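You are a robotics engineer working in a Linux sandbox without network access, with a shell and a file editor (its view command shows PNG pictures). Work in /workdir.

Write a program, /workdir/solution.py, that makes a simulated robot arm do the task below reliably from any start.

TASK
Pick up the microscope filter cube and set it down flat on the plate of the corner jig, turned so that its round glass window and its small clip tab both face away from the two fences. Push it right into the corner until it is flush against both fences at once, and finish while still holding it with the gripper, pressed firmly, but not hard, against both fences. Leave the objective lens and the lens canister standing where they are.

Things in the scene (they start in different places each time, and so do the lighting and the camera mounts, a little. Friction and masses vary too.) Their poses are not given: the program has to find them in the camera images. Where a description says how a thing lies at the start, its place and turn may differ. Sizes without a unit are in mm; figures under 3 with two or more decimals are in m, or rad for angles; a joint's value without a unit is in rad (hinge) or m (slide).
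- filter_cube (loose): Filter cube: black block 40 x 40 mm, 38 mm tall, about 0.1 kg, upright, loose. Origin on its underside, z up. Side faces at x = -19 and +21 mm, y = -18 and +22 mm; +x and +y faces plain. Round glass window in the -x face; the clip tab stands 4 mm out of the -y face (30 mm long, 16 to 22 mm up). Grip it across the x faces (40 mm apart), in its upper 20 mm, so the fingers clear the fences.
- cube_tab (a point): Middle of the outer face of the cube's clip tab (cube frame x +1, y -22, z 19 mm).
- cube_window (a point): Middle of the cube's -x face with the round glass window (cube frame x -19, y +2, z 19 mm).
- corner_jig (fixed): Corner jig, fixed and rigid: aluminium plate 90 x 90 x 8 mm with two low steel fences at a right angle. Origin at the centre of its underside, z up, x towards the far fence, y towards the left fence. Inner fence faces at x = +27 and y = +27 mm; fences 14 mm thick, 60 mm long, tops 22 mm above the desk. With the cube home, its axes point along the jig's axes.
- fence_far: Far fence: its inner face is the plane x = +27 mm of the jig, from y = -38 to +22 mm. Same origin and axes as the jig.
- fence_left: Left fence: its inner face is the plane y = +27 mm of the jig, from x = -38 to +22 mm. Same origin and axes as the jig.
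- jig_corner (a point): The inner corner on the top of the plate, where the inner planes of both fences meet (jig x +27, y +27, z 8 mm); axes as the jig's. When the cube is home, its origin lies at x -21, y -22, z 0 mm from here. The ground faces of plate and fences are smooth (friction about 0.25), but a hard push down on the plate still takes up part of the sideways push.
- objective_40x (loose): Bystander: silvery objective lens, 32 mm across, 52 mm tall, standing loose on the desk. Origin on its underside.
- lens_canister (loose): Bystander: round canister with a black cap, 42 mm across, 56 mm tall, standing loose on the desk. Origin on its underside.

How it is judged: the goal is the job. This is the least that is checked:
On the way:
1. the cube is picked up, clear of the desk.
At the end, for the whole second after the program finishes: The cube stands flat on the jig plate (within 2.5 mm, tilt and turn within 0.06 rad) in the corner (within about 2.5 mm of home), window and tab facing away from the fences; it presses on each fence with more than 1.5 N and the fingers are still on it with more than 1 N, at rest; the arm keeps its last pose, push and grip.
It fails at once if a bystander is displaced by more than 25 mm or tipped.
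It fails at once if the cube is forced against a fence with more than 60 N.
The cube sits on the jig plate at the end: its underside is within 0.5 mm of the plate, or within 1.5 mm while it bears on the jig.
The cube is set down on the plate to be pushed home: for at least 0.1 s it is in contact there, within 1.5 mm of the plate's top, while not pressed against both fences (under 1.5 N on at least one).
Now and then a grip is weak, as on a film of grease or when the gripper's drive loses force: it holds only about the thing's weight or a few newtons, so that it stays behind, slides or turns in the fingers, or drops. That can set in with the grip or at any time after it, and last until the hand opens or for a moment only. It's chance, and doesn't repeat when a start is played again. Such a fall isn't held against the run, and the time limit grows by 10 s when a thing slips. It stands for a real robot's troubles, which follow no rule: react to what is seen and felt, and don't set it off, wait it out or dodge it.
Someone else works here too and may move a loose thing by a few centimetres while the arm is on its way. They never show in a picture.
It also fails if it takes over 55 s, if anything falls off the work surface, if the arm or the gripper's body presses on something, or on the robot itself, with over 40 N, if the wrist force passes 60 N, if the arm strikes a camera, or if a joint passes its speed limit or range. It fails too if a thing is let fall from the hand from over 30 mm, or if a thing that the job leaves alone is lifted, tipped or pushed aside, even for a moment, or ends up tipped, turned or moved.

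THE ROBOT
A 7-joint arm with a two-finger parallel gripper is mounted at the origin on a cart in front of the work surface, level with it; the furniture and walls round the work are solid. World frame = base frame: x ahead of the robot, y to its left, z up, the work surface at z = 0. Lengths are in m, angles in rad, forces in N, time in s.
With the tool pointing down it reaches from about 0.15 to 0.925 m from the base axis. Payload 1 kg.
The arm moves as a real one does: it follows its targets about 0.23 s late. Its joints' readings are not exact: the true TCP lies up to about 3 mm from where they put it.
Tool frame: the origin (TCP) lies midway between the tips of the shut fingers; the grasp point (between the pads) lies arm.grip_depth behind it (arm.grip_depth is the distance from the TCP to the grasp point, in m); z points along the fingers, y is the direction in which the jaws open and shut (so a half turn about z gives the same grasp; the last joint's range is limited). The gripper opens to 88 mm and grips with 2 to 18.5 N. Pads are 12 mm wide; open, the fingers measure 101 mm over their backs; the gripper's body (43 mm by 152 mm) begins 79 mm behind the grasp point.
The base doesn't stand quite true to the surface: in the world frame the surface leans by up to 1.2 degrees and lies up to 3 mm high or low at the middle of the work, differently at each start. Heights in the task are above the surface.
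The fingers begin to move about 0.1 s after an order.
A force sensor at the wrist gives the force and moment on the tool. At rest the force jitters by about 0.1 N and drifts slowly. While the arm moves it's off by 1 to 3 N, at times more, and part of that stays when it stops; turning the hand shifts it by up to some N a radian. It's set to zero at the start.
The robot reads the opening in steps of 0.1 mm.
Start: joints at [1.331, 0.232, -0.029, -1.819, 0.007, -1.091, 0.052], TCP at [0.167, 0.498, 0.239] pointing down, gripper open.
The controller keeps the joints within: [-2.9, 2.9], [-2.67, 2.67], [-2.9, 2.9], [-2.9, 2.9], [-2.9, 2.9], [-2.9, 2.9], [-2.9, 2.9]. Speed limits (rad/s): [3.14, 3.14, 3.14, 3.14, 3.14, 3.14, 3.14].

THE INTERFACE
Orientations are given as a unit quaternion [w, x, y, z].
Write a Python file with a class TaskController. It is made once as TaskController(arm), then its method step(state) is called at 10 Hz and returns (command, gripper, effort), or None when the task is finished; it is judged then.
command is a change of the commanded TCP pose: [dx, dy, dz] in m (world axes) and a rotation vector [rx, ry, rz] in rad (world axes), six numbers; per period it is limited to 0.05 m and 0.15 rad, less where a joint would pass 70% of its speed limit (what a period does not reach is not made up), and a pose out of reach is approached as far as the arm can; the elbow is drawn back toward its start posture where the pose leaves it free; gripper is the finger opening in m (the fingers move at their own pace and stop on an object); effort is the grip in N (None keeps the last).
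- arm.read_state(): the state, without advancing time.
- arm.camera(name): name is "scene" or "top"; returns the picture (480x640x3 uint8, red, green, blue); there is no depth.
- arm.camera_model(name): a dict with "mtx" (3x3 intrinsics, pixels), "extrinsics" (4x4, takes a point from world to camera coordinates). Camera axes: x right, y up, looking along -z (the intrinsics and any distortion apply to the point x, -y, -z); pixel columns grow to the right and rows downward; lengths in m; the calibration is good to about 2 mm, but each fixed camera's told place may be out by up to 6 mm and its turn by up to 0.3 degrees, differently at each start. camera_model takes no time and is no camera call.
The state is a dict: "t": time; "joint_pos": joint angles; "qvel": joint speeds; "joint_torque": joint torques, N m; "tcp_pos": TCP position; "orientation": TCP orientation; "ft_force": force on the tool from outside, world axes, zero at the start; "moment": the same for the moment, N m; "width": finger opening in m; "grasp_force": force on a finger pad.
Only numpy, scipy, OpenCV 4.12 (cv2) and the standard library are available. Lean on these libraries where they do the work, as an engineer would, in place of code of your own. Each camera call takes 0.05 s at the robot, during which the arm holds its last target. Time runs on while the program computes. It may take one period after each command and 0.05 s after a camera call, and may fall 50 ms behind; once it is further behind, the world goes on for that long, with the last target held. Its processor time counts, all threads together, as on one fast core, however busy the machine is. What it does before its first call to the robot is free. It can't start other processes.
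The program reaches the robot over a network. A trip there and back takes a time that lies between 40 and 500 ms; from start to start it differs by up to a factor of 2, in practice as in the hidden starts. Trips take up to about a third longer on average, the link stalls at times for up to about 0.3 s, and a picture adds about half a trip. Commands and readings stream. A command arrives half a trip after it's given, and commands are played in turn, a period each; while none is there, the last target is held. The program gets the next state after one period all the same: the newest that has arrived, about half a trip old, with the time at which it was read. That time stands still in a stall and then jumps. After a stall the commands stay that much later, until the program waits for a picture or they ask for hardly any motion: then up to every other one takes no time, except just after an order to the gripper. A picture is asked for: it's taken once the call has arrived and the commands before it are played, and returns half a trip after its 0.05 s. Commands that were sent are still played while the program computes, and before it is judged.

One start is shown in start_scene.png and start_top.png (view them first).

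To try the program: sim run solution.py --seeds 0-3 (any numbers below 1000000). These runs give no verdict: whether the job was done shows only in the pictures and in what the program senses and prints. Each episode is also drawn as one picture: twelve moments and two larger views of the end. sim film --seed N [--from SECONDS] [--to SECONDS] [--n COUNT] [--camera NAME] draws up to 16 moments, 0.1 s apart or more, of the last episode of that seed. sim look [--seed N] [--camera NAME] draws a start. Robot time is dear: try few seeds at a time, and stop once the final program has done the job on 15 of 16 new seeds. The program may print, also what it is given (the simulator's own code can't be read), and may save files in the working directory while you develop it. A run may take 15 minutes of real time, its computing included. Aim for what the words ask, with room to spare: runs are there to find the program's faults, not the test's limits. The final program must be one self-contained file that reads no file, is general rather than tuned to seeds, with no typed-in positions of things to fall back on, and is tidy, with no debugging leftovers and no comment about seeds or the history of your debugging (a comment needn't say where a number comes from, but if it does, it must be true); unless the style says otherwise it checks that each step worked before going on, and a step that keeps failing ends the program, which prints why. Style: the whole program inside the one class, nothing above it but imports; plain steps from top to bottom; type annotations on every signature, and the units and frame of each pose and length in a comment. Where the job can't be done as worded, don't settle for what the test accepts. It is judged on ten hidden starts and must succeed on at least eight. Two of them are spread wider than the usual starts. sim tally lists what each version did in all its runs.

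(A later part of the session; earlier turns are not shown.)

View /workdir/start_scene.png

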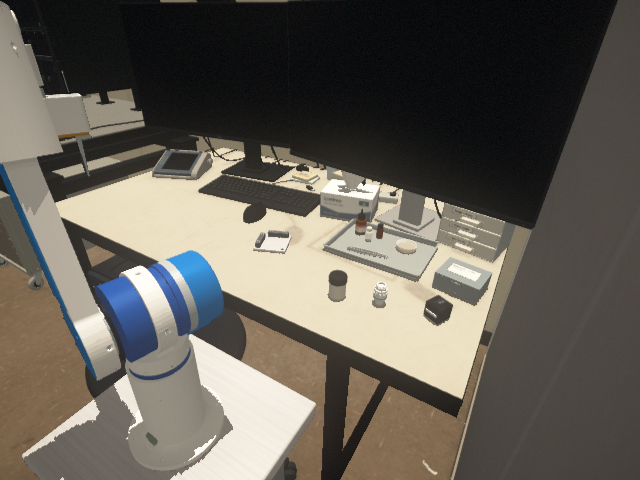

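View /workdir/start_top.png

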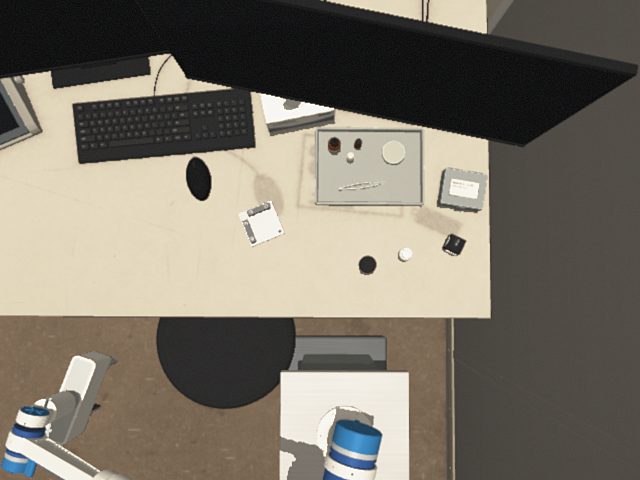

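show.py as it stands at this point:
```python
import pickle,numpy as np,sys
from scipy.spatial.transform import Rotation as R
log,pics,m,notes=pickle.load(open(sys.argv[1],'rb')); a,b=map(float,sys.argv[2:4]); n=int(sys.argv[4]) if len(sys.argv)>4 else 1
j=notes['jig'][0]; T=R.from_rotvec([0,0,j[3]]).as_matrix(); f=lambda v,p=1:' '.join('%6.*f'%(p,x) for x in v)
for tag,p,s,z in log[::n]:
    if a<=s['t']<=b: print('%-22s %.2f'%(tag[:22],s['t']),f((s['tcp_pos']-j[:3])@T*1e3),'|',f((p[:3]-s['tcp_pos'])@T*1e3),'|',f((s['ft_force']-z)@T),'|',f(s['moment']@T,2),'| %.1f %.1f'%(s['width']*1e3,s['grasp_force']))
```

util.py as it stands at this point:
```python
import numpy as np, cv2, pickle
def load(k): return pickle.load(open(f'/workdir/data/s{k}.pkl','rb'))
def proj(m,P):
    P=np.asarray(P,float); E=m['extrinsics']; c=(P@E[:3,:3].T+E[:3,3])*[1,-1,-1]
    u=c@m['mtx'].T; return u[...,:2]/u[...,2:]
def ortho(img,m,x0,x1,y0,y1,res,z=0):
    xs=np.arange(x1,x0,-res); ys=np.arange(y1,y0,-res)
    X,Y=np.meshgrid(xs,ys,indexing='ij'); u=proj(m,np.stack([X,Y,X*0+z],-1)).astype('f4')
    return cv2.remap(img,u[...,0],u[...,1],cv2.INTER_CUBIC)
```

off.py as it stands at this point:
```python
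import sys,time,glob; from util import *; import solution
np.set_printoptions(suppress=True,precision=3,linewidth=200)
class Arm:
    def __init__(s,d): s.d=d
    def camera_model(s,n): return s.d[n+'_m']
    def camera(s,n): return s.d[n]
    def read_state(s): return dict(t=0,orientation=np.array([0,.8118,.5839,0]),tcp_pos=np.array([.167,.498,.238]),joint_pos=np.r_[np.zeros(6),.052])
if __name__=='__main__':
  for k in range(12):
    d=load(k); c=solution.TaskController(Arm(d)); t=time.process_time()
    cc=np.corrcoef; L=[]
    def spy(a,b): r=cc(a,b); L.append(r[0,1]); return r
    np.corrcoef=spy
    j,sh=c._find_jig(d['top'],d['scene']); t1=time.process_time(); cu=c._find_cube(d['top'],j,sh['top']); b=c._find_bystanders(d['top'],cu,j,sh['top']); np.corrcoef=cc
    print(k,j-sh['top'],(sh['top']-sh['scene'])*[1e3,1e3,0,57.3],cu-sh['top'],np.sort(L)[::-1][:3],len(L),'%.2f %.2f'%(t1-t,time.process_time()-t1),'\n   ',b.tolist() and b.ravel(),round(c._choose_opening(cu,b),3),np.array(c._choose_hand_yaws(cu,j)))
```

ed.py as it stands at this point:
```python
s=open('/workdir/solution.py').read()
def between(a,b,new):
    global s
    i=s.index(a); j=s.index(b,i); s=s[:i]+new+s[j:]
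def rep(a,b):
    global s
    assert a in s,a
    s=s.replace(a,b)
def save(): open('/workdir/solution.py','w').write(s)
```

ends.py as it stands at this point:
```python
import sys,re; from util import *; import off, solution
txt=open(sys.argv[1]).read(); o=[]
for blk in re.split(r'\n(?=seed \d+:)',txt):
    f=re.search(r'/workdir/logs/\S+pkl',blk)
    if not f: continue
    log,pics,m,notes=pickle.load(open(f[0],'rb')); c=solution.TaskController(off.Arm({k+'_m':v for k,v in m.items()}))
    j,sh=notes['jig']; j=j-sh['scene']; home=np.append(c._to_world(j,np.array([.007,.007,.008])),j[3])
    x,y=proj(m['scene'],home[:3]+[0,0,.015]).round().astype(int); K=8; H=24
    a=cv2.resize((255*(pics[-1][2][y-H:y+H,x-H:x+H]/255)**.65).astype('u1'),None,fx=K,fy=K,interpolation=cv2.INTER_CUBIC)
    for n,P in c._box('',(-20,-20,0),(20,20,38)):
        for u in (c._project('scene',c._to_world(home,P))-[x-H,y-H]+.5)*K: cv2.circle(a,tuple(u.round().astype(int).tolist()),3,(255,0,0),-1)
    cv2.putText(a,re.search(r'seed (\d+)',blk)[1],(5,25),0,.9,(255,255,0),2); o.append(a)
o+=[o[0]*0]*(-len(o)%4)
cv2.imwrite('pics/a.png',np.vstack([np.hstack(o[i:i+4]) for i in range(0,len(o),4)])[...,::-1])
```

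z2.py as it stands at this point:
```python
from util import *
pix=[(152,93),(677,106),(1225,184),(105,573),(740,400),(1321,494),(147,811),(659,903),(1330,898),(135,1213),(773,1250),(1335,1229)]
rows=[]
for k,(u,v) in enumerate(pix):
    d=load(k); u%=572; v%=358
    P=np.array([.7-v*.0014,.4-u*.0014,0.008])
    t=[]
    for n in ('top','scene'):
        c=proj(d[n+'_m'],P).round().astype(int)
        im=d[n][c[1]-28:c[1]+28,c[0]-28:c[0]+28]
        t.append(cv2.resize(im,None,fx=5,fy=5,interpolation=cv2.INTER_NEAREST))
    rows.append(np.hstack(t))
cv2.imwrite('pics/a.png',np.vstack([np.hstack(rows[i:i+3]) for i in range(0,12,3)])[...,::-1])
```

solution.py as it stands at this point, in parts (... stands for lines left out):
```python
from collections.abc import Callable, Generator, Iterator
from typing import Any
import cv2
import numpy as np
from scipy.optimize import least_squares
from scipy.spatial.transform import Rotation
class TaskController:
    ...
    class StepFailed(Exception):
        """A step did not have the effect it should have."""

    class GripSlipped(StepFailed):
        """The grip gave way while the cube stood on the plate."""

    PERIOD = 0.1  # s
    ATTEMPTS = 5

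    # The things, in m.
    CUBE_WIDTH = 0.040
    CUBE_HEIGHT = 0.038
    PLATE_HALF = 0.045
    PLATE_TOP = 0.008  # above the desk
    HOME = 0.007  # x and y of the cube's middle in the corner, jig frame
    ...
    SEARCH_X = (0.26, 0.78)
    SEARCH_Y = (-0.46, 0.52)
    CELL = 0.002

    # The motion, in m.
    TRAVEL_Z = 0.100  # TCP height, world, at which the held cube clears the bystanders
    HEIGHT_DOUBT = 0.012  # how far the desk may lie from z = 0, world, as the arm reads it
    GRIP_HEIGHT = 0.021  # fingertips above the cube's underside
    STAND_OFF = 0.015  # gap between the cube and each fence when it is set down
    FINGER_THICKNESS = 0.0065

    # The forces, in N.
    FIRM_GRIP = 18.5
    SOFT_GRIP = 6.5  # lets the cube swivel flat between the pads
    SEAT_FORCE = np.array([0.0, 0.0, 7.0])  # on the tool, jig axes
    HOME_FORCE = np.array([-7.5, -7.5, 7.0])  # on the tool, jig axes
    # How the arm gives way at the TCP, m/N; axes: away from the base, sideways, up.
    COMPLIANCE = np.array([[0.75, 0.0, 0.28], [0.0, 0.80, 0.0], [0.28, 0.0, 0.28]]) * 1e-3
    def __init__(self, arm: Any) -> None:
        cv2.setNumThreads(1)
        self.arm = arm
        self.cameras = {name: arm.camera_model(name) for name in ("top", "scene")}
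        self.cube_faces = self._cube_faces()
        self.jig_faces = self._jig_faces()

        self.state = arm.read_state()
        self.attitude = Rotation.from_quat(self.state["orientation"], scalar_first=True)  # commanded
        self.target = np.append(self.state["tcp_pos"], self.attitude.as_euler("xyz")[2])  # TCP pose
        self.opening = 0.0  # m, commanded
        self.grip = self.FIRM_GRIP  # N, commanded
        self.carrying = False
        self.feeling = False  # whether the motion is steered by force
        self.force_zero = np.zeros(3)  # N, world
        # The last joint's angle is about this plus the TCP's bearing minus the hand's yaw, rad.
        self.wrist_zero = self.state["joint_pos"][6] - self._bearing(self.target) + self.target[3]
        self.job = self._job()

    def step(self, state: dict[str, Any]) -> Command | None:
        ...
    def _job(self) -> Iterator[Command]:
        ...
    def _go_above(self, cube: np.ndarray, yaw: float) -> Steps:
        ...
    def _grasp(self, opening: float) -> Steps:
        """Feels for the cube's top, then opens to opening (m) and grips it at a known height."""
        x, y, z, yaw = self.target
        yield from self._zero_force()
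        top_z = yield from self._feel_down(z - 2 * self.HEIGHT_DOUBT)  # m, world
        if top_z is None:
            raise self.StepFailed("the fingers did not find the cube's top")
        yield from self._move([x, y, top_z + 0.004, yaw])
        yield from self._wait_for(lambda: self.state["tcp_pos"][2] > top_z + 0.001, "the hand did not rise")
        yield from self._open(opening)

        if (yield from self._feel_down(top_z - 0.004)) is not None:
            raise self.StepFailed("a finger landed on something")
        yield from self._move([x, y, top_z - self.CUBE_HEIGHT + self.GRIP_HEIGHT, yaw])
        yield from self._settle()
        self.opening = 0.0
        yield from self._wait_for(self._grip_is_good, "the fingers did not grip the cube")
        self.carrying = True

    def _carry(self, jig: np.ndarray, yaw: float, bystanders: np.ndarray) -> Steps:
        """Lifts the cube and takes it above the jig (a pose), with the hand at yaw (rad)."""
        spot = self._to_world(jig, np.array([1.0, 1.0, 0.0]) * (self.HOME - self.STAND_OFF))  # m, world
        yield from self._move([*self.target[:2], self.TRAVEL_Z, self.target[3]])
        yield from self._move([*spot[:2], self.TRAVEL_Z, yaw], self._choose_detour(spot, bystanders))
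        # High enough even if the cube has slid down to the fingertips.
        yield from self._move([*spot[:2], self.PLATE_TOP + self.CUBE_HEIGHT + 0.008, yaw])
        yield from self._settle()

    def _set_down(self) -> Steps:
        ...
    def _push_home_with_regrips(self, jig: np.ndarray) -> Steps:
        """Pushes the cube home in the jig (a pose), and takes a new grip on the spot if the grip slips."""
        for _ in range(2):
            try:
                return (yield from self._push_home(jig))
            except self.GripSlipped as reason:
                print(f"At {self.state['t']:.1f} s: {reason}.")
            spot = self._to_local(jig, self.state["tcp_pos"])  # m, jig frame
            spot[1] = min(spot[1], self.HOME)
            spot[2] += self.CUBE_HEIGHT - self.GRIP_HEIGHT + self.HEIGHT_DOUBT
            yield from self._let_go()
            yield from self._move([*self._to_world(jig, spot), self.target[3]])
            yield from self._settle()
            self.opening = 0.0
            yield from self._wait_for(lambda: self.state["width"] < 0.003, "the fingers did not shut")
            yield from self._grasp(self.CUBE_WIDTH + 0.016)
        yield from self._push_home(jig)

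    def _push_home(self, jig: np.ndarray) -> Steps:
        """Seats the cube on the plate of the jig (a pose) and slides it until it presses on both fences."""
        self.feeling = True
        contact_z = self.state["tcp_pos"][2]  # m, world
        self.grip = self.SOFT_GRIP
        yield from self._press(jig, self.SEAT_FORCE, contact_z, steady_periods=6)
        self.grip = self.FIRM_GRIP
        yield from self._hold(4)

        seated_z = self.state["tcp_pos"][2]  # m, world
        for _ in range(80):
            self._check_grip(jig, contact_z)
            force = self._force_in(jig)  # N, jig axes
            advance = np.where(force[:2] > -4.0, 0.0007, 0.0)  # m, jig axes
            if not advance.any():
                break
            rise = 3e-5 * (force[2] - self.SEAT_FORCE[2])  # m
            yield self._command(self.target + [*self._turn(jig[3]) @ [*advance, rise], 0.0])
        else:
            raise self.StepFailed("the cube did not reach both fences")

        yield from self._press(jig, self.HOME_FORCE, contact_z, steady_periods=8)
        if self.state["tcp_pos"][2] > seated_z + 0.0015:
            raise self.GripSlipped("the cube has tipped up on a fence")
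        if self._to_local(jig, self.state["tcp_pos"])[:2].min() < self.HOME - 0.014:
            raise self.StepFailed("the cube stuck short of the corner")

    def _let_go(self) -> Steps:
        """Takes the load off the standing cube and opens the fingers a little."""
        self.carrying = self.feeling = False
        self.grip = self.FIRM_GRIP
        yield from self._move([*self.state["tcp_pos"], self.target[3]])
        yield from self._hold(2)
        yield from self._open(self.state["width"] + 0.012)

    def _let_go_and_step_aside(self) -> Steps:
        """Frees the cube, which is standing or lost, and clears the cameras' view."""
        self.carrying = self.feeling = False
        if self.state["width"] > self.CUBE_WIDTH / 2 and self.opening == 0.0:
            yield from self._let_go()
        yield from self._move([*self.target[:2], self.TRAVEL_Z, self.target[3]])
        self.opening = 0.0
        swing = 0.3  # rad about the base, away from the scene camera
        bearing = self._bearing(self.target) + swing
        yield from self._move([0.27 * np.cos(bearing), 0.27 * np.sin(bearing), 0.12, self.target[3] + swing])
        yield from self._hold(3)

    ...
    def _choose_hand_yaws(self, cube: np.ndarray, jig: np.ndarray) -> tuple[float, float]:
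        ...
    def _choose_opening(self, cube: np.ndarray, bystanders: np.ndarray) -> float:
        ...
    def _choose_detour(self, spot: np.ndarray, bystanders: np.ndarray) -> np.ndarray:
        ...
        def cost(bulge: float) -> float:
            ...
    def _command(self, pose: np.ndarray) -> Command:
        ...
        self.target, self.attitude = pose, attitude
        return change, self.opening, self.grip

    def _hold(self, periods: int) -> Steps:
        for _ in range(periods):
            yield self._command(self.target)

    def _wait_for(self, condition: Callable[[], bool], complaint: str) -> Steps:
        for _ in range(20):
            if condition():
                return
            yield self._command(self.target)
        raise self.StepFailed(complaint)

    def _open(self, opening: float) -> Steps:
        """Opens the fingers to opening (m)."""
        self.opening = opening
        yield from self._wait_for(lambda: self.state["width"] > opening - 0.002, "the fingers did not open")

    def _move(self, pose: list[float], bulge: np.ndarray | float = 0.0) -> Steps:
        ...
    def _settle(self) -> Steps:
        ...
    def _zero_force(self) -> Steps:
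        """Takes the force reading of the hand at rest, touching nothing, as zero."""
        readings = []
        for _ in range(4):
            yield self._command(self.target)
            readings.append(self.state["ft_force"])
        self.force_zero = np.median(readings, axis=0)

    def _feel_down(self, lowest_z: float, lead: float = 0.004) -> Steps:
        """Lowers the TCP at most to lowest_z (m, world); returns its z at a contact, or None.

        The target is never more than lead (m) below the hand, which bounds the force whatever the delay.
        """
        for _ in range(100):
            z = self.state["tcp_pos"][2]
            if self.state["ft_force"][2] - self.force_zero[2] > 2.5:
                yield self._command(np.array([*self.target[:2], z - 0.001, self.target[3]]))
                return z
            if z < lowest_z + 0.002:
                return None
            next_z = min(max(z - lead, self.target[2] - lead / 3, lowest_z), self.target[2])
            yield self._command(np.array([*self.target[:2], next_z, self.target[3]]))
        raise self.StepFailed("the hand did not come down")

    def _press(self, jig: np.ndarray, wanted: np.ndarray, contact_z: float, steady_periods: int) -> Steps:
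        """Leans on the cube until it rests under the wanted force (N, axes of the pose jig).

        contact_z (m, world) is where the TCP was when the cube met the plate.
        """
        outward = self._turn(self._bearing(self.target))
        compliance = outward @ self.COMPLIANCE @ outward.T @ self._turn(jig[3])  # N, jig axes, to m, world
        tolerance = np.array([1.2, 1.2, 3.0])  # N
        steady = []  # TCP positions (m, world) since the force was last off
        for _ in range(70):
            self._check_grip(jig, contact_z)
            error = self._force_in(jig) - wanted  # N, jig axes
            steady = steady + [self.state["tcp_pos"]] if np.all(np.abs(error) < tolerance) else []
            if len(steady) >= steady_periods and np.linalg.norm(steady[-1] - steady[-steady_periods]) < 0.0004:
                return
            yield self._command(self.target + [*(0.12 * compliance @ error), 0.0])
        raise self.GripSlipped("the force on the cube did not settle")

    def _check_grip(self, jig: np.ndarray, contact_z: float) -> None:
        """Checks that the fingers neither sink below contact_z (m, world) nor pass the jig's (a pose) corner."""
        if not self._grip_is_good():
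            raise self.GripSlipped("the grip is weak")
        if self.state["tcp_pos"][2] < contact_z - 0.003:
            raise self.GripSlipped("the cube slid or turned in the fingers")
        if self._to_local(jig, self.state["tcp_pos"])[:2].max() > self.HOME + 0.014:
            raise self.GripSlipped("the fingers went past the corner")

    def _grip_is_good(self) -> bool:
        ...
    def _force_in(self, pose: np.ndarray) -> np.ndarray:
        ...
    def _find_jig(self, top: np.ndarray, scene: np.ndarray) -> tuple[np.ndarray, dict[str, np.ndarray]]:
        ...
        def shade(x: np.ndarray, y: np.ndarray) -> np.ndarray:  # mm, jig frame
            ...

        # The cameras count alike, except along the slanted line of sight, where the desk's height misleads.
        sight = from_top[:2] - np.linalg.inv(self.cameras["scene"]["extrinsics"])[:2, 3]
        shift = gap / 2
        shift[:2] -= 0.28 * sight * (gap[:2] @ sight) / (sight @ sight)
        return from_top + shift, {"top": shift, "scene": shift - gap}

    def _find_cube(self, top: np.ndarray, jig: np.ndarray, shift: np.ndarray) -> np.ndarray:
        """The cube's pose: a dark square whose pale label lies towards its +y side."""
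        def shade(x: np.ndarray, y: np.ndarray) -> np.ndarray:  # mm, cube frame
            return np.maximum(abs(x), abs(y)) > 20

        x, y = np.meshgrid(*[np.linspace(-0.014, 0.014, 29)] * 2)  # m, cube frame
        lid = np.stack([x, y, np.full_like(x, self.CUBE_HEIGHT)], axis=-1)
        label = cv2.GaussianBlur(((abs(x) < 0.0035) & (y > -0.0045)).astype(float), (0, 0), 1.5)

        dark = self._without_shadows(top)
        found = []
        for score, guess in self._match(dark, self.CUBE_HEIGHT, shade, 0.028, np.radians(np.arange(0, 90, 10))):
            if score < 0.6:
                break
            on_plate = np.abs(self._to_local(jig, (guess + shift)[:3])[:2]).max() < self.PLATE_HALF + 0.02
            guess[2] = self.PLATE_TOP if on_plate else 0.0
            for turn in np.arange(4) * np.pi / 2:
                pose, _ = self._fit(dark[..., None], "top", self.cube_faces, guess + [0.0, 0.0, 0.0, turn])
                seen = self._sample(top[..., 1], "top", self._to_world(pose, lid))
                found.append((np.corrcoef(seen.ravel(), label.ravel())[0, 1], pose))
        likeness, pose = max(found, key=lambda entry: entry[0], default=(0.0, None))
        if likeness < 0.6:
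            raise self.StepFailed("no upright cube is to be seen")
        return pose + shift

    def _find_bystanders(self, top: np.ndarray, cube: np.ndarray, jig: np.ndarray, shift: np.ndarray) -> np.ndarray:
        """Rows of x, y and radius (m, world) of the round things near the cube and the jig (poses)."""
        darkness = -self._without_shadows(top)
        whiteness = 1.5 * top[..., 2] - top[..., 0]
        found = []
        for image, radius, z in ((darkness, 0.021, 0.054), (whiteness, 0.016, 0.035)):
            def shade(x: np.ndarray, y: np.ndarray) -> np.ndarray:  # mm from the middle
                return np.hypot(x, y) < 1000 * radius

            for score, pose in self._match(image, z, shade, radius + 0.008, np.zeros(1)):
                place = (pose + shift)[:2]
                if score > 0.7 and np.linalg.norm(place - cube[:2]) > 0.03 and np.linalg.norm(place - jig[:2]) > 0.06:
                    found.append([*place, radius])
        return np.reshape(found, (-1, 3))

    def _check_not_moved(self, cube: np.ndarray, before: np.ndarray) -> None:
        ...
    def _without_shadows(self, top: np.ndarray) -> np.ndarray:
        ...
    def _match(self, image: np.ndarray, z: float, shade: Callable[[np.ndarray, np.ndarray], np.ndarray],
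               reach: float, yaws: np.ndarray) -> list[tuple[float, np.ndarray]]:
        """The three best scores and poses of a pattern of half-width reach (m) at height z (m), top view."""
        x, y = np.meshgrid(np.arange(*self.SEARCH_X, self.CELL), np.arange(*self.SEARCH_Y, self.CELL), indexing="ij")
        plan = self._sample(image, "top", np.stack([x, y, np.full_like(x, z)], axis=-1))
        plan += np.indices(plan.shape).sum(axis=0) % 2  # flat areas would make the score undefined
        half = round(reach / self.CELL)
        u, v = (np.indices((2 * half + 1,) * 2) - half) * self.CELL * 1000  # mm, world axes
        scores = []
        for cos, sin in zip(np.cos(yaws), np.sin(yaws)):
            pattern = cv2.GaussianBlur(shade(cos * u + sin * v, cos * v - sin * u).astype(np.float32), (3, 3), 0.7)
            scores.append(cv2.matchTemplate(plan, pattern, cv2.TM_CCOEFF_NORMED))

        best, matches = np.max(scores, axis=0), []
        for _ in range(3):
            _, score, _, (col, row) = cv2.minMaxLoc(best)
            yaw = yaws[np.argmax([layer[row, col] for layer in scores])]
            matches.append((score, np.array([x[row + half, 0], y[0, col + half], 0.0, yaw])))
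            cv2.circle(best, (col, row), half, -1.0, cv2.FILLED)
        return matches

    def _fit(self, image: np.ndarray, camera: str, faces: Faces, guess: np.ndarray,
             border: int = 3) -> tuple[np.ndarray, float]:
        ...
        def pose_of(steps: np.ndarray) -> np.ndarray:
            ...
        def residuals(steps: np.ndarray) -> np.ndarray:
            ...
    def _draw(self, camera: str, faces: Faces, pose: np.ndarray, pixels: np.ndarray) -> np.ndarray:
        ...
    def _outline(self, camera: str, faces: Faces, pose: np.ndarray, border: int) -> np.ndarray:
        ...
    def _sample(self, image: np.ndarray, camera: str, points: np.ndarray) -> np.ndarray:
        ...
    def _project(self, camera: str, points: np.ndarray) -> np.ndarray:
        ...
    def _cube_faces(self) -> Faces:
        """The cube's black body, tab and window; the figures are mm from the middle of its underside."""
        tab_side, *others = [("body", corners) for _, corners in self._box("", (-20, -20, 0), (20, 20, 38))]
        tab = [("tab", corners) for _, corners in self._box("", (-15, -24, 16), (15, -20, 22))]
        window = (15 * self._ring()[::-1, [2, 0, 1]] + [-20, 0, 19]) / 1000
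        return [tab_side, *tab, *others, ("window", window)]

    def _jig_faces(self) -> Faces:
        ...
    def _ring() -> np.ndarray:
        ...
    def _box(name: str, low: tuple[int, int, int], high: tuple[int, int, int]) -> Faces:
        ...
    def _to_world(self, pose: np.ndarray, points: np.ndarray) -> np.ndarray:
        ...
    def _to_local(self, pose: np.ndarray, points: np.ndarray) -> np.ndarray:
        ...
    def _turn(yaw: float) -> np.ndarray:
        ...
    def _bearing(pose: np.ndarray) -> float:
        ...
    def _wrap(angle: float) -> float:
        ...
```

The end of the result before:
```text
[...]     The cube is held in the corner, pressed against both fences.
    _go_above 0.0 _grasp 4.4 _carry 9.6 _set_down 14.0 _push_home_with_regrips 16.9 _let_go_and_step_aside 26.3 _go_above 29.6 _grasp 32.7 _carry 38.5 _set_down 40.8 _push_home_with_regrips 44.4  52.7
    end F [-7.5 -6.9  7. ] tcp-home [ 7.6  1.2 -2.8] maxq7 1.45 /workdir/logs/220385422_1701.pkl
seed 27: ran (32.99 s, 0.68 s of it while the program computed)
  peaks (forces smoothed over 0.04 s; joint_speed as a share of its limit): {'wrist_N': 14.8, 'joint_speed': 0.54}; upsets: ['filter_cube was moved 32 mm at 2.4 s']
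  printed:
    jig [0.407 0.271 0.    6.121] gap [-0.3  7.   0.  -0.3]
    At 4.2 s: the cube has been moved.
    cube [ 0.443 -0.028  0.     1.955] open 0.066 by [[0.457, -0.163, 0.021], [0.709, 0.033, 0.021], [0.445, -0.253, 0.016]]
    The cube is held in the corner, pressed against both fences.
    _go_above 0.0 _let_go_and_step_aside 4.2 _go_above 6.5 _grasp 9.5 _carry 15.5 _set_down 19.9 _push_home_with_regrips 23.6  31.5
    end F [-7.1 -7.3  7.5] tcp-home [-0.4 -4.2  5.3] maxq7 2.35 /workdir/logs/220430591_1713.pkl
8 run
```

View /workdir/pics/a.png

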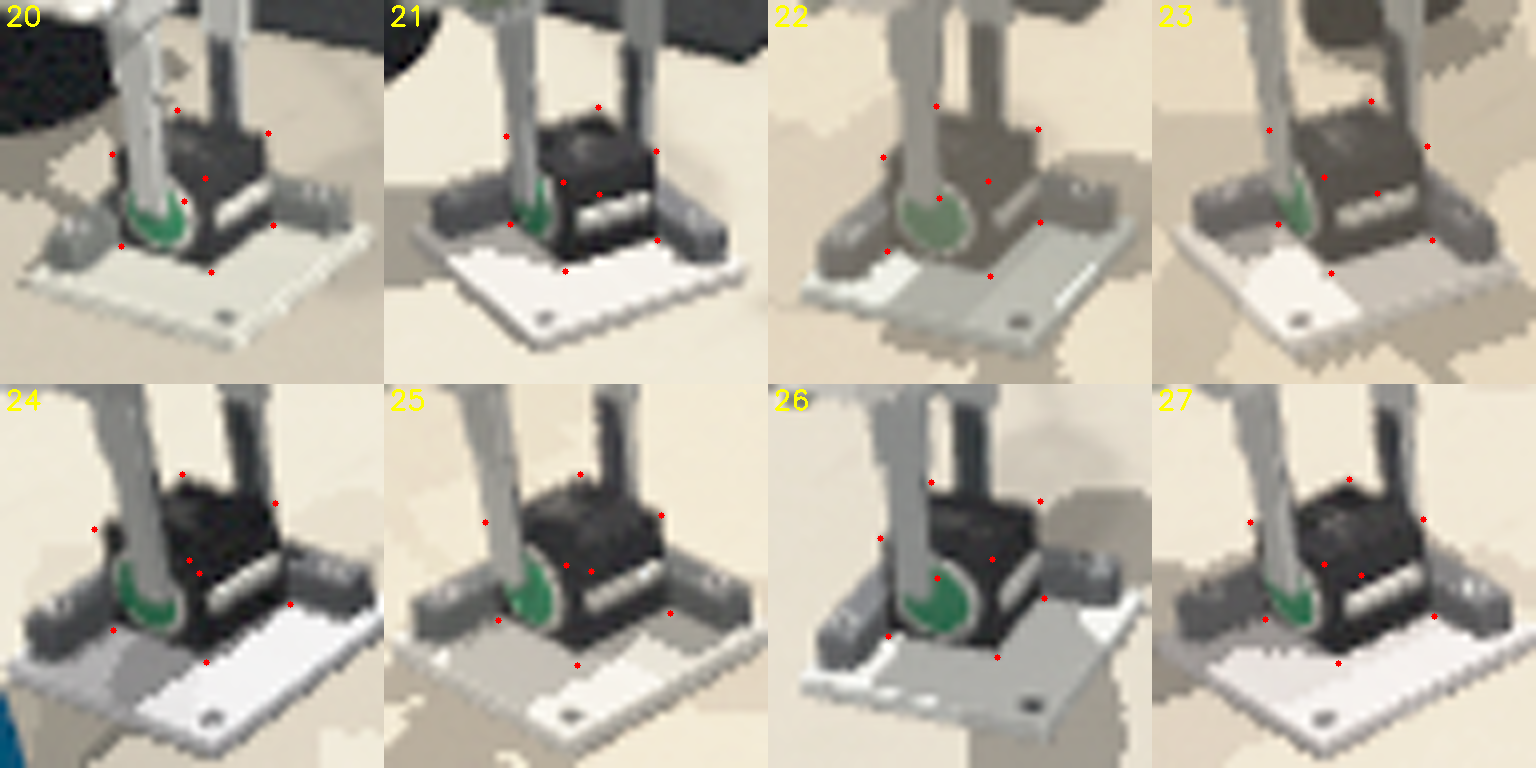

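```bash
cd /workdir; python3 show.py logs/220292588_1631.pkl 16.5 18; echo; python3 show.py logs/220292588_1631.pkl 26.6 28; echo;  python3 show.py logs/220292449_1641.pkl 22.4 26.3 2; python3 - <<'E'
from util import *; import re
log,pics,m,notes=pickle.load(open('logs/220292588_1631.pkl','rb'))
o=[]
for n,t,im in pics:
    if n=='top':
        x,y=proj(m[n],[.45,-.115,.02]).round().astype(int); o.append(cv2.resize(im[y-50:y+50,x-50:x+50],None,fx=3.2,fy=3.2,interpolation=cv2.INTER_CUBIC))
r=[]
for f in re.findall(r'/workdir/logs/\S+pkl',open('o1.txt').read())+['logs/219792776_1305.pkl','logs/219792644_1306.pkl']:
    log,pics,m,notes=pickle.load(open(f,'rb')); l=[l for l in log if l[0].startswith('_grasp')][0]
    im=min([p for p in pics if p[0]=='scene'],key=lambda p:abs(p[1]-l[2]['t']))[2]
    c=proj(m['scene'],l[2]['tcp_pos']); x,y=c.round().astype(int)
    a=cv2.resize(im[y-32:y+32,x-32:x+32],None,fx=5,fy=5,interpolation=cv2.INTER_CUBIC); cv2.circle(a,tuple(((c-[x,y]+32.5)*5).astype(int).tolist()),3,(255,0,0),-1); r.append(a)
cv2.imwrite('pics/a.png',np.vstack([np.hstack(o[:5]),np.hstack(r[:5]),np.hstack(r[5:])])[...,::-1])
E
```

View /workdir/pics/a.png

```text
_grasp/_settle         16.51  -65.5 -333.3   29.2 |   -0.2   -0.1   -6.5 |    0.2    0.2    0.4 |  -0.00  -0.01   0.06 | 66.0 0.0
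_grasp/_settle         16.61  -65.8 -333.2   25.5 |    0.2   -0.1   -2.8 |    0.4    0.1    0.0 |  -0.02  -0.01   0.06 | 66.0 0.0
_grasp/_wait_for       16.71  -65.8 -333.2   23.8 |    0.1   -0.1   -1.1 |    0.2    0.2   -0.1 |  -0.00  -0.03   0.04 | 66.0 0.0
_grasp/_wait_for       16.81  -65.6 -333.3   23.2 |   -0.0   -0.1   -0.5 |    0.3    0.1   -0.1 |  -0.01  -0.01   0.04 | 66.0 0.0
_grasp/_wait_for       16.91  -65.5 -333.3   23.0 |   -0.1   -0.0   -0.3 |    0.1   -0.1    0.0 |  -0.01  -0.02   0.04 | 60.8 0.0
_grasp/_wait_for       17.01  -65.6 -333.2   22.9 |   -0.0   -0.1   -0.2 |   -0.6    0.2    0.5 |   0.00   0.04   0.06 | 44.3 0.0
_carry/_move           17.11  -65.5 -333.3   22.9 |   -0.1   -0.1    2.8 |   -0.0    0.3    1.2 |   0.01   0.00   0.04 | 39.9 18.5
_carry/_move           17.21  -65.5 -333.3   22.9 |   -0.1   -0.1   11.2 |   -0.3    0.5    2.3 |   0.02   0.04   0.04 | 39.9 18.5
_carry/_move           17.31  -65.4 -333.4   22.8 |   -0.2    0.0   23.7 |    0.2    0.1    0.1 |  -0.01  -0.01   0.05 | 40.0 2.5
_carry/_move           17.41  -66.4 -333.1   24.1 |    0.8   -0.2   37.2 |    0.6   -0.1   -0.7 |  -0.03  -0.04   0.03 | 40.0 2.1
_carry/_move           17.51  -67.6 -332.8   29.7 |    2.0   -0.5   46.5 |   -0.0   -0.1   -0.2 |  -0.02  -0.02   0.03 | 40.0 2.1
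_carry/_move           17.61  -66.9 -332.9   39.9 |    1.3   -0.4   48.8 |    0.1   -1.1    0.4 |  -0.25   0.02   0.05 | 35.3 0.9
_let_go_and_step_aside 17.71  -65.7 -332.8   53.1 |    0.1   -0.5   38.4 |    0.2    0.2   -0.2 |  -0.01  -0.03   0.04 | 5.8 0.0
_let_go_and_step_aside 17.81  -65.2 -333.1   67.1 |   -0.4   -0.3   30.1 |    0.4    0.1    0.2 |  -0.01  -0.02   0.03 | 0.7 0.0
_let_go_and_step_aside 17.91  -64.8 -333.2   79.2 |   -0.8   -0.1   20.8 |    0.5   -0.1   -0.4 |  -0.02  -0.02   0.06 | 0.5 0.0

_grasp/_settle         26.61  -65.0 -332.4   29.2 |   -0.2   -0.0   -6.5 |    0.1   -0.2   -0.1 |  -0.01  -0.03   0.04 | 66.0 0.0
_grasp/_settle         26.71  -65.3 -332.4   25.6 |    0.2   -0.1   -2.8 |    0.1    0.1    0.1 |  -0.01  -0.00   0.06 | 66.0 0.0
_grasp/_wait_for       26.80  -65.3 -332.4   23.9 |    0.2   -0.1   -1.2 |    0.1   -0.2   -0.1 |  -0.00  -0.01   0.05 | 66.0 0.0
_grasp/_wait_for       26.91  -65.1 -332.4   23.2 |   -0.0   -0.0   -0.5 |   -0.1    0.0    0.3 |  -0.01  -0.04   0.06 | 66.0 0.0
_grasp/_wait_for       27.01  -65.0 -332.4   23.0 |   -0.1   -0.0   -0.3 |   -0.1    0.1   -0.0 |  -0.01  -0.00   0.05 | 60.8 0.0
_grasp/_wait_for       27.11  -65.1 -332.2   22.9 |   -0.1   -0.2   -0.2 |   -0.3    0.3    0.1 |   0.00   0.01   0.04 | 44.3 0.0
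_carry/_move           27.21  -65.1 -332.3   22.9 |   -0.1   -0.1    2.8 |   -0.4    0.4    0.8 |   0.02  -0.02   0.05 | 39.9 18.5
_carry/_move           27.31  -65.0 -332.3   22.9 |   -0.1   -0.1   11.1 |   -0.5    0.2    1.2 |   0.00   0.06   0.03 | 39.9 18.5
_carry/_move           27.41  -65.0 -332.4   22.9 |   -0.2   -0.0   23.7 |   -0.5    0.0    0.4 |  -0.01  -0.02   0.03 | 40.0 5.6
_carry/_move           27.51  -66.1 -332.1   24.1 |    1.0   -0.3   37.3 |   -0.1    0.2   -0.6 |  -0.02  -0.04   0.06 | 40.0 5.3
_carry/_move           27.61  -67.2 -331.8   29.6 |    2.1   -0.6   46.6 |   -0.3    0.2   -0.8 |  -0.00  -0.02   0.04 | 39.9 5.3
_carry/_move           27.71  -66.2 -331.9   40.0 |    1.1   -0.5   48.7 |    0.1   -0.1    0.5 |  -0.07  -0.02   0.05 | 33.9 0.2
_let_go_and_step_aside 27.81  -65.1 -332.0   53.2 |   -0.1   -0.4   38.3 |    0.3    0.1   -0.3 |   0.00  -0.01   0.05 | 5.4 0.0
_let_go_and_step_aside 27.90  -64.7 -332.2   66.0 |   -0.4   -0.2   31.2 |    0.1    0.4    0.1 |  -0.02  -0.03   0.05 | 0.8 0.0

_set_down/_feel_down   22.55   -7.9   -7.9   29.9 |   -0.1   -0.1   -4.0 |   -0.1    0.2    0.1 |  -0.01  -0.02  -0.07 | 39.9 18.5
_push_home_with_regrip 22.74   -7.5   -7.5   29.1 |   -0.6   -0.5   -0.9 |   -2.0   -0.9   10.1 |  -0.21   0.22  -0.11 | 39.9 18.5
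_push_home_with_regrip 22.95   -7.2   -7.0   28.6 |   -1.2   -1.1   -0.5 |   -1.5   -0.6    7.8 |  -0.14   0.18  -0.09 | 40.0 6.5
_push_home_with_regrip 23.15   -7.2   -7.0   28.6 |   -1.4   -1.1   -0.5 |   -1.5   -0.7    8.6 |  -0.16   0.19  -0.09 | 40.0 6.5
_push_home_with_regrip 23.35   -7.3   -7.0   28.5 |   -1.5   -1.2   -0.4 |   -1.0   -0.4    7.9 |  -0.06   0.05  -0.11 | 40.0 6.5
_push_home_with_regrip 23.55   -7.3   -7.0   28.5 |   -1.6   -1.2   -0.4 |   -0.6   -0.2    7.2 |  -0.03  -0.03  -0.10 | 40.0 6.5
_push_home_with_regrip 23.75   -7.3   -7.0   28.5 |   -1.6   -1.2   -0.4 |   -0.2   -0.2    7.0 |  -0.01  -0.08  -0.10 | 40.0 6.5
_push_home_with_regrip 23.95   -7.6   -7.3   28.1 |   -1.2   -0.9   -0.0 |    0.7    0.1    2.9 |   0.08  -0.18  -0.08 | 39.9 18.0
_push_home_with_regrip 24.15   -8.4   -7.9   27.7 |    0.2    0.4    0.3 |    0.9    0.2    2.8 |   0.05  -0.18  -0.09 | 39.9 17.9
_push_home_with_regrip 24.35   -8.9   -8.2   27.7 |    2.1    2.1   -0.0 |    0.5    0.3    2.1 |   0.05  -0.13  -0.07 | 39.9 17.9
_push_home_with_regrip 24.55   -8.9   -8.2   27.8 |    3.5    3.5   -0.4 |    0.4    0.1    1.1 |   0.00  -0.06  -0.07 | 39.9 17.9
_push_home_with_regrip 24.74   -7.4   -6.6   27.8 |    3.4    3.3   -0.8 |   -0.2   -0.1    1.4 |   0.00   0.00  -0.09 | 39.9 17.9
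_push_home_with_regrip 24.95   -5.2   -4.5   27.7 |    2.6    2.6   -1.0 |   -0.5   -0.5    3.1 |  -0.06   0.02  -0.08 | 39.9 17.9
_push_home_with_regrip 25.15   -3.8   -3.0   27.2 |    2.6    2.5   -0.7 |   -0.5   -0.5    2.9 |  -0.05   0.04  -0.09 | 39.9 17.9
_push_home_with_regrip 25.35   -2.4   -1.7   26.8 |    2.6    2.6   -0.5 |   -0.7   -0.3    3.0 |  -0.04   0.03  -0.10 | 39.9 17.9
_push_home_with_regrip 25.55   -0.9   -0.3   26.5 |    2.6    2.6   -0.5 |   -0.6   -0.4    3.0 |  -0.05   0.03  -0.10 | 39.9 17.9
_push_home_with_regrip 25.75    0.5    1.1   26.3 |    2.6    2.6   -0.5 |   -0.9   -0.3    3.0 |  -0.05   0.03  -0.09 | 39.9 17.9
_push_home_with_regrip 25.95    1.9    2.5   26.0 |    0.9    0.9   -0.2 |   -0.5   -0.3    2.9 |  -0.05   0.04  -0.09 | 39.9 17.9
_push_home_with_regrip 26.15    3.2    3.8   25.8 |   -1.3   -1.3    0.2 |   -0.7   -0.7    2.8 |  -0.07   0.04  -0.09 | 39.9 17.9
```

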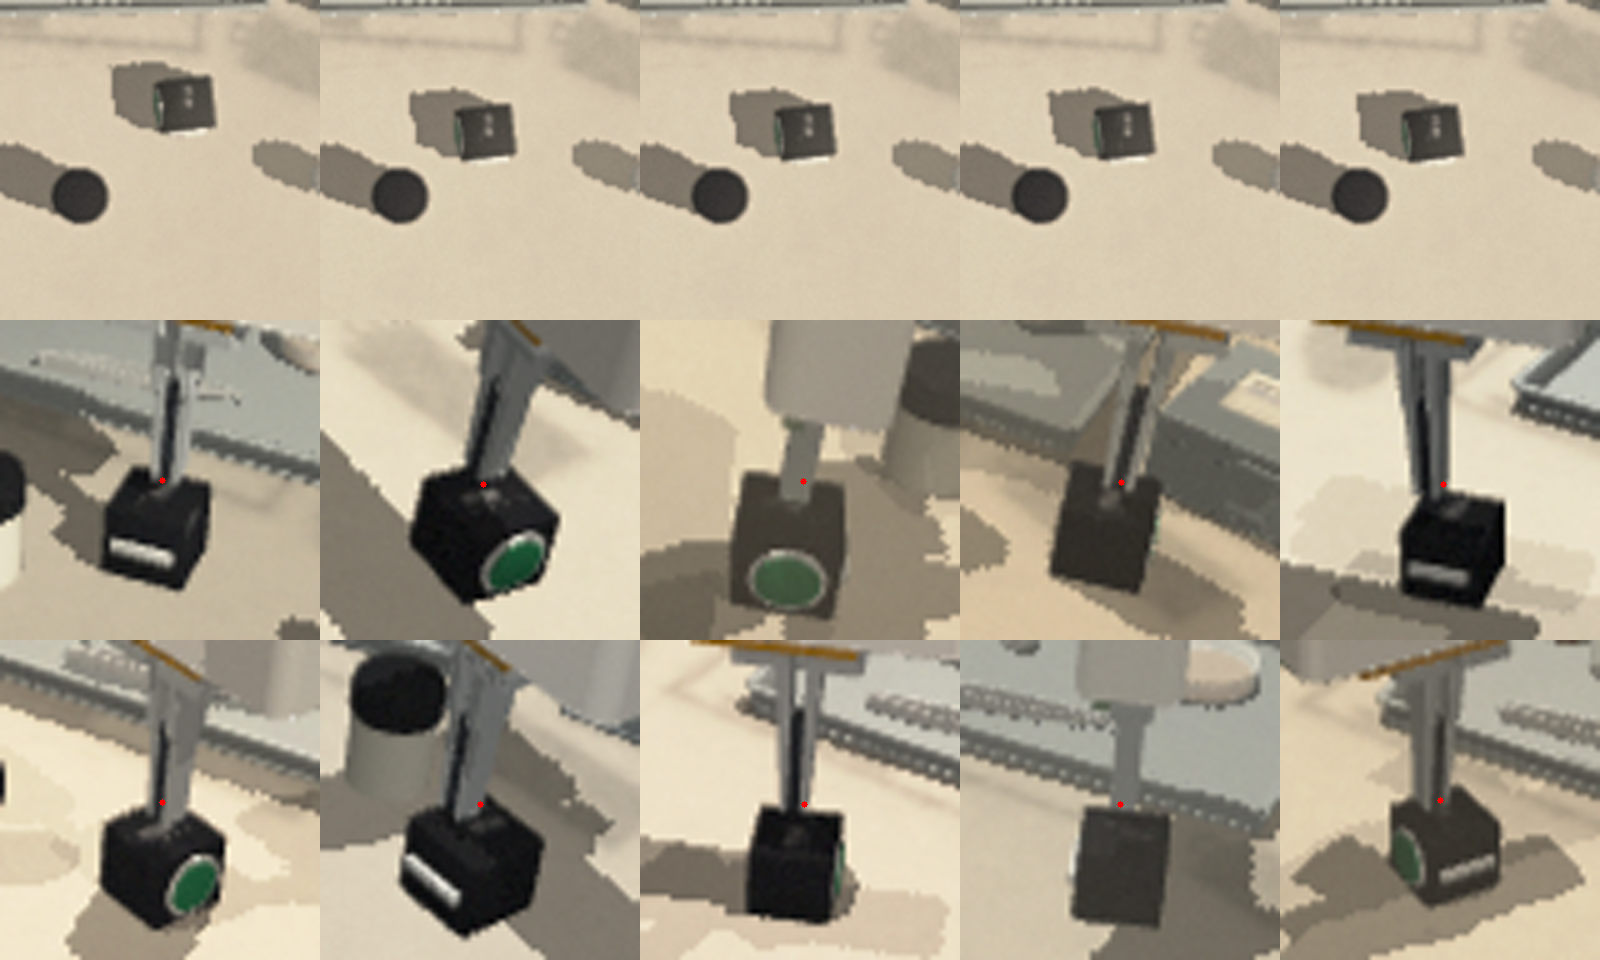

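```bash
cd /workdir; cat > off2.py <<'E'
import glob,time,sys; from util import *; import off, solution
np.set_printoptions(suppress=True,precision=3,linewidth=200)
cases=[(f's{k}',load(k),[load(k)['top']]) for k in range(12)]
for f in sorted(glob.glob('logs/*.pkl')):
    log,pics,m,notes=pickle.load(open(f,'rb'))
    if len(pics)>1: cases.append((f[5:14],{**{k+'_m':v for k,v in m.items()},'top':pics[0][2],'scene':pics[1][2]},[p[2] for p in pics if p[0]=='top']))
try: cache=pickle.load(open('jig.cache','rb'))
except: cache={}
tiles=[]; S=[]
for name,d,tops in cases:
    c=solution.TaskController(off.Arm(d))
    if name not in cache: cache[name]=c._find_jig(d['top'],d['scene'])
    j,sh=cache[name]
    for top in tops:
        cc=np.corrcoef; L=[]
        def spy(a,b): r=cc(a,b); L.append(r[0,1]); return r
        np.corrcoef=spy; t=time.process_time()
        try: cu=c._find_cube(top,j,sh['top'])-sh['top']
        except Exception as e: cu=None; print(name,e)
        np.corrcoef=cc; L=np.sort(L)[::-1]; S.append([*L[:2],time.process_time()-t])
        if cu is not None:
            g=np.linspace(-.04,.04,140); X,Y=np.meshgrid(g,g)
            a=c._sample(top,'top',c._to_world(cu,np.stack([X,Y,X*0+.038],-1))); a=(255*(a/255)**.7).astype('u1')
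            cv2.rectangle(a,(35,35),(105,105),(255,0,0),1); cv2.putText(a,'%.2f %.2f'%tuple(L[:2]),(2,14),0,.5,(0,0,255),1); tiles.append(a)
pickle.dump(cache,open('jig.cache','wb')); S=np.array(S); print(len(S),'best',np.sort(S[:,0])[:6],S[:,0].mean().round(3),'second',np.sort(S[:,1])[-4:],'t',S[:,2].mean())
tiles+=[tiles[0]*0]*(-len(tiles)%10)
cv2.imwrite('pics/a.png',np.vstack([np.hstack(tiles[i:i+10]) for i in range(0,len(tiles),10)])[...,::-1])
E
export OMP_NUM_THREADS=1; python3 off2.py
python3 - <<'E'
from ed import *
rep('''        dark = self._without_shadows(top)
        found = []
        for score, guess in self._match(dark, self.CUBE_HEIGHT, shade, 0.028, np.radians(np.arange(0, 90, 10))):
            if score < 0.6:
                break
''','''        desk = np.percentile(top[..., 0], 80)
        yaws = np.radians(np.arange(0, 90, 10))
        found = []
        for score, guess in self._match(self._without_shadows(top), self.CUBE_HEIGHT, shade, 0.028, yaws):
            if score < 0.6:
                break
            # Cut off a little above the lid's own black, the picture shows no shadow at all.
            black = np.median(self._sample(top[..., 0], "top", self._to_world(guess, lid)))
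            dark = np.interp(top[..., :1], [black, black + 0.27 * abs(desk - black)], [0.0, 100.0])
''')
rep('self._fit(dark[..., None], "top"','self._fit(dark, "top"')
rep('''self._box("", (-20, -20, 0), (20, 20, 38))]''','''self._box("", (-19, -19, 0), (19, 19, 38))]''')
rep("(-15, -24, 16), (15, -20, 22)","(-15, -24, 16), (15, -19, 22)")
rep('''        return [tab_side, *tab, *others, ("window", window)]''','''        label = self._box("label", (-3, -4, 38), (3, 15, 38))[-1]
        return [tab_side, *tab, *others, ("window", window), label]''')
rep('''        """The cube's black body, tab and window; the figures are mm from the middle of its underside."""''','''        """The cube's body as it looks, 1 mm inside its edges, with tab, window and label.

        The figures are mm from the middle of its underside.
        """''')
save()
E
python3 off2.py
```

View /workdir/pics/a.png

```text
220292588 no upright cube is to be seen
35 best [0.584 0.624 0.628 0.635 0.651 0.736] 0.833 second [0.49  0.491 0.504 0.508] t 0.8369845104857142
35 best [0.691 0.695 0.726 0.729 0.771 0.777] 0.896 second [0.495 0.507 0.515 0.549] t 0.9709036184285718
```

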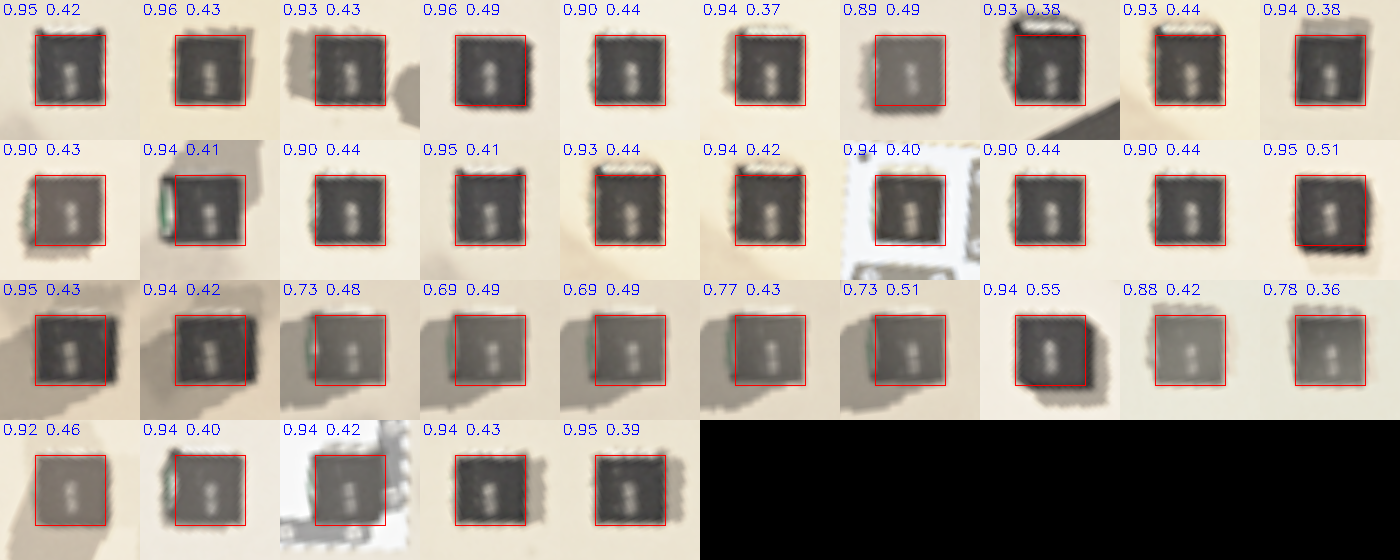

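```bash
cd /workdir; python3 - <<'E'
from ed import *
between('    def _find_cube','    def _find_bystanders','''    def _find_cube(self, top: np.ndarray, jig: np.ndarray, shift: np.ndarray) -> np.ndarray:
        """The cube's pose: a dark square whose pale label lies towards its +y side."""
        def shade(x: np.ndarray, y: np.ndarray) -> np.ndarray:  # mm, cube frame
            return np.maximum(abs(x), abs(y)) > 20

        x, y = np.meshgrid(*[np.linspace(-0.014, 0.014, 29)] * 2)  # m, cube frame
        lid = np.stack([x, y, np.full_like(x, self.CUBE_HEIGHT)], axis=-1)
        label = cv2.GaussianBlur(((abs(x) < 0.0035) & (y > -0.0045)).astype(float), (0, 0), 1.5)
        red = top[..., 0]
        desk = np.percentile(red, 80)
        yaws = np.radians(np.arange(0, 90, 10))

        for image in (self._without_shadows(top), red):  # the second finds a lid that glares
            for score, guess in self._match(image, self.CUBE_HEIGHT, shade, 0.028, yaws):
                if score < 0.6:
                    break
                if np.abs(self._to_local(jig, (guess + shift)[:3])[:2]).max() < self.PLATE_HALF + 0.02:
                    guess[2] = self.PLATE_TOP
                # Cut off a little above the lid's own black, the picture shows no shadow at all.
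                black = np.median(self._sample(red, "top", self._to_world(guess, lid)))
                dark = np.interp(red[..., None], [black, black + 0.27 * abs(desk - black)], [0.0, 100.0])
                poses = [self._fit(dark, "top", self.cube_faces, guess + [0.0, 0.0, 0.0, turn])[0]
                         for turn in np.arange(4) * np.pi / 2]
                lids = [self._sample(red, "top", self._to_world(pose, lid)) for pose in poses]
                likeness = [np.corrcoef(seen.ravel(), label.ravel())[0, 1] for seen in lids]
                runner_up, best = np.sort(likeness)[-2:]
                if best > 0.6 and best - runner_up > 0.12:
                    return poses[np.argmax(likeness)] + shift
        raise self.StepFailed("no upright cube is to be seen")

''')
rep('''        if (yield from self._feel_down(top_z - 0.004)) is not None:
            raise self.StepFailed("a finger landed on something")
        yield from self._move([x, y, top_z - self.CUBE_HEIGHT + self.GRIP_HEIGHT, yaw])
''','''        for _ in range(3):
            if (yield from self._feel_down(top_z - 0.004)) is None:
                break
            yield from self._shift_towards_contact(top_z + 0.004)
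        else:
            raise self.StepFailed("a finger keeps landing on something")
        yield from self._move([*self.target[:2], top_z - self.CUBE_HEIGHT + self.GRIP_HEIGHT, yaw])
''')
rep('''    def _carry(''','''    def _shift_towards_contact(self, free_z: float) -> Steps:
        """One finger has landed on the cube: rises to free_z (m, world) and moves towards that finger."""
        yield from self._hold(1)
        force = self._force_in(self.target)  # N; x across the jaws, y along them
        moment = (self.state["moment"] - self.moment_zero) @ self._turn(self.target[3])  # N m, same axes
        side = np.sign(moment[0] - self.SENSOR_HEIGHT * force[1])
        yield from self._move([*self.target[:2], free_z, self.target[3]])
        yield from self._settle()
        yield from self._move([*self._to_world(self.target, np.array([0.0, 0.007 * side, 0.0])), self.target[3]])
        yield from self._settle()

    def _carry(''')
rep('''            readings.append(self.state["ft_force"])
        self.force_zero = np.median(readings, axis=0)''','''            readings.append([self.state["ft_force"], self.state["moment"]])
        self.force_zero, self.moment_zero = np.median(readings, axis=0)''')
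rep("Takes the force reading of","Takes the wrist's reading for")
rep('''        self.force_zero = np.zeros(3)  # N, world
''','''        self.force_zero = np.zeros(3)  # N, world
        self.moment_zero = np.zeros(3)  # N m, world
''')
rep('''    STAND_OFF = 0.015  # gap between the cube and each fence when it is set down
    FINGER_THICKNESS = 0.0065
''','''    STAND_OFF = 0.021  # gap between the cube and each fence when it is set down; covers the cameras' error
    FINGER_THICKNESS = 0.0065
    SENSOR_HEIGHT = 0.178  # the wrist sensor above the TCP
''')
between('    def _push_home(self','    def _let_go(self','''    def _push_home(self, jig: np.ndarray) -> Steps:
        """Seats the cube on the plate of the jig (a pose) and slides it until it presses on both fences."""
        self.feeling = True
        self.grip = self.SOFT_GRIP
        yield from self._press(jig, self.SEAT_FORCE, self.state["tcp_pos"][2] - 0.0035, steady_periods=6)
        self.grip = self.FIRM_GRIP
        yield from self._hold(2)
        yield from self._wait_for(self._grip_is_good, self.GripSlipped("the grip is weak"))

        seated_z = self.state["tcp_pos"][2]  # m, world
        lowest_z = seated_z - 0.0017  # m, world; leaves room for the lean of the plate
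        for _ in range(90):
            self._check_grip(jig, lowest_z)
            force = self._force_in(jig)  # N, jig axes
            advance = np.where(force[:2] > -4.0, 0.0009, 0.0)  # m, jig axes
            if not advance.any():
                break
            rise = 3e-5 * (force[2] - self.SEAT_FORCE[2])  # m
            yield self._command(self.target + [*self._turn(jig[3]) @ [*advance, rise], 0.0])
        else:
            raise self.GripSlipped("the cube did not reach both fences")

        touching_z = self.state["tcp_pos"][2]  # m, world
        yield from self._press(jig, self.HOME_FORCE, lowest_z, steady_periods=8)
        if self.state["tcp_pos"][2] > min(touching_z, seated_z + 0.0007) + 0.0011:
            raise self.GripSlipped("the cube has tipped up on a fence")
        if self._to_local(jig, self.state["tcp_pos"])[:2].min() < self.HOME - self.STAND_OFF:
            raise self.StepFailed("the cube stuck short of the corner")

''')
rep("wanted: np.ndarray, contact_z: float","wanted: np.ndarray, lowest_z: float")
rep("contact_z (m, world) is where the TCP was when the cube met the plate.","The grip has slipped if the TCP sinks below lowest_z (m, world).")
rep("self._check_grip(jig, contact_z)","self._check_grip(jig, lowest_z)")
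rep("jig: np.ndarray, contact_z: float","jig: np.ndarray, lowest_z: float"); rep("sink below contact_z","sink below lowest_z"); rep("< contact_z - 0.003","< lowest_z")
rep("self.HOME + 0.014","self.HOME + self.STAND_OFF")
rep("complaint: str) -> Steps:","failure: StepFailed) -> Steps:"); rep("raise self.StepFailed(complaint)","raise failure")
rep('''lambda: self.state["tcp_pos"][2] > top_z + 0.001, "the hand did not rise")''','''lambda: self.state["tcp_pos"][2] > top_z + 0.001,
                                  self.StepFailed("the hand did not rise"))''')
rep('''self._grip_is_good, "the fingers did not grip the cube")''','''self._grip_is_good, self.StepFailed("the fingers did not grip the cube"))''')
rep('''< 0.003, "the fingers did not shut")''','''< 0.003, self.StepFailed("the fingers did not shut"))''')
rep('''opening - 0.002, "the fingers did not open")''','''opening - 0.002,
                                  self.StepFailed("the fingers did not open"))''')
rep('''        swing = 0.3  # rad about the base, away from the scene camera
''','''        swing = 0.3 if self._bearing(self.target) < 1.0 else -0.3  # rad about the base
''')
rep("self._grasp(self.CUBE_WIDTH + 0.016)","self._grasp(self.CUBE_WIDTH + 0.014)")
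rep("ATTEMPTS = 5","ATTEMPTS = 6")
save()
E
export OMP_NUM_THREADS=1; python3 off2.py
cat > bias.txt <<'E'

B2=TaskController
class TaskController(B2):
    def _find_cube(s,*a):
        c=super()._find_cube(*a); k=.017 if c[1]>-.15 else -.017
        return c+[k*np.cos(c[3]),k*np.sin(c[3]),0,0]
    def _shift_towards_contact(s,z):
        p=s.target.copy(); yield from super()._shift_towards_contact(z); print('shifted',(s.target-p).round(4))
E
cat solution.py wrap.txt bias.txt > dev_bias.py; sim run dev_bias.py --seeds 4,21 | grep -v drawn
```

```text
35 best [0.687 0.692 0.716 0.726 0.768 0.786] 0.897 second [0.492 0.497 0.504 0.551] t 0.49583744457142864
seed 4: ran (23.87 s, 0.35 s of it while the program computed)
  peaks (forces smoothed over 0.04 s; joint_speed as a share of its limit): {'wrist_N': 18.5, 'joint_speed': 0.32}
  printed:
    jig [0.64  0.166 0.    5.904] gap [3.6 2.3 0.  0.5]
    cube [ 0.477 -0.03   0.     5.744] open 0.066 by [[0.471, -0.121, 0.021], [0.459, -0.269, 0.016]]
    The cube is held in the corner, pressed against both fences.
    _go_above 0.0 _grasp 4.0 _carry 9.3 _set_down 12.5 _push_home_with_regrips 15.5  22.4
    end F [-7.6 -7.7  8.9] tcp-home [6.8 1.6 0.8] maxq7 1.19 /workdir/logs/220978329_1877.pkl
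seed 21: ran (36.18 s, 0.47 s of it while the program computed)
  peaks (forces smoothed over 0.04 s; joint_speed as a share of its limit): {'wrist_N': 14.3, 'joint_speed': 0.59}
  printed:
    jig [0.555 0.199 0.    5.913] gap [6.2 2.7 0.  0. ]
    cube [ 0.42  -0.284  0.     0.95 ] open 0.066 by [[0.496, -0.024, 0.021], [0.716, 0.038, 0.021], [0.486, -0.13, 0.016]]
    At 19.6 s: the cube slid or turned in the fingers.
    The cube is held in the corner, pressed against both fences.
    _go_above 0.0 _grasp 4.7 _carry 9.4 _set_down 13.3 _push_home_with_regrips 16.5  34.7
    end F [-7.3 -7.6  7.1] tcp-home [ -2.  -11.3  -0.1] maxq7 2.34 /workdir/logs/220978335_1879.pkl
2 run
```

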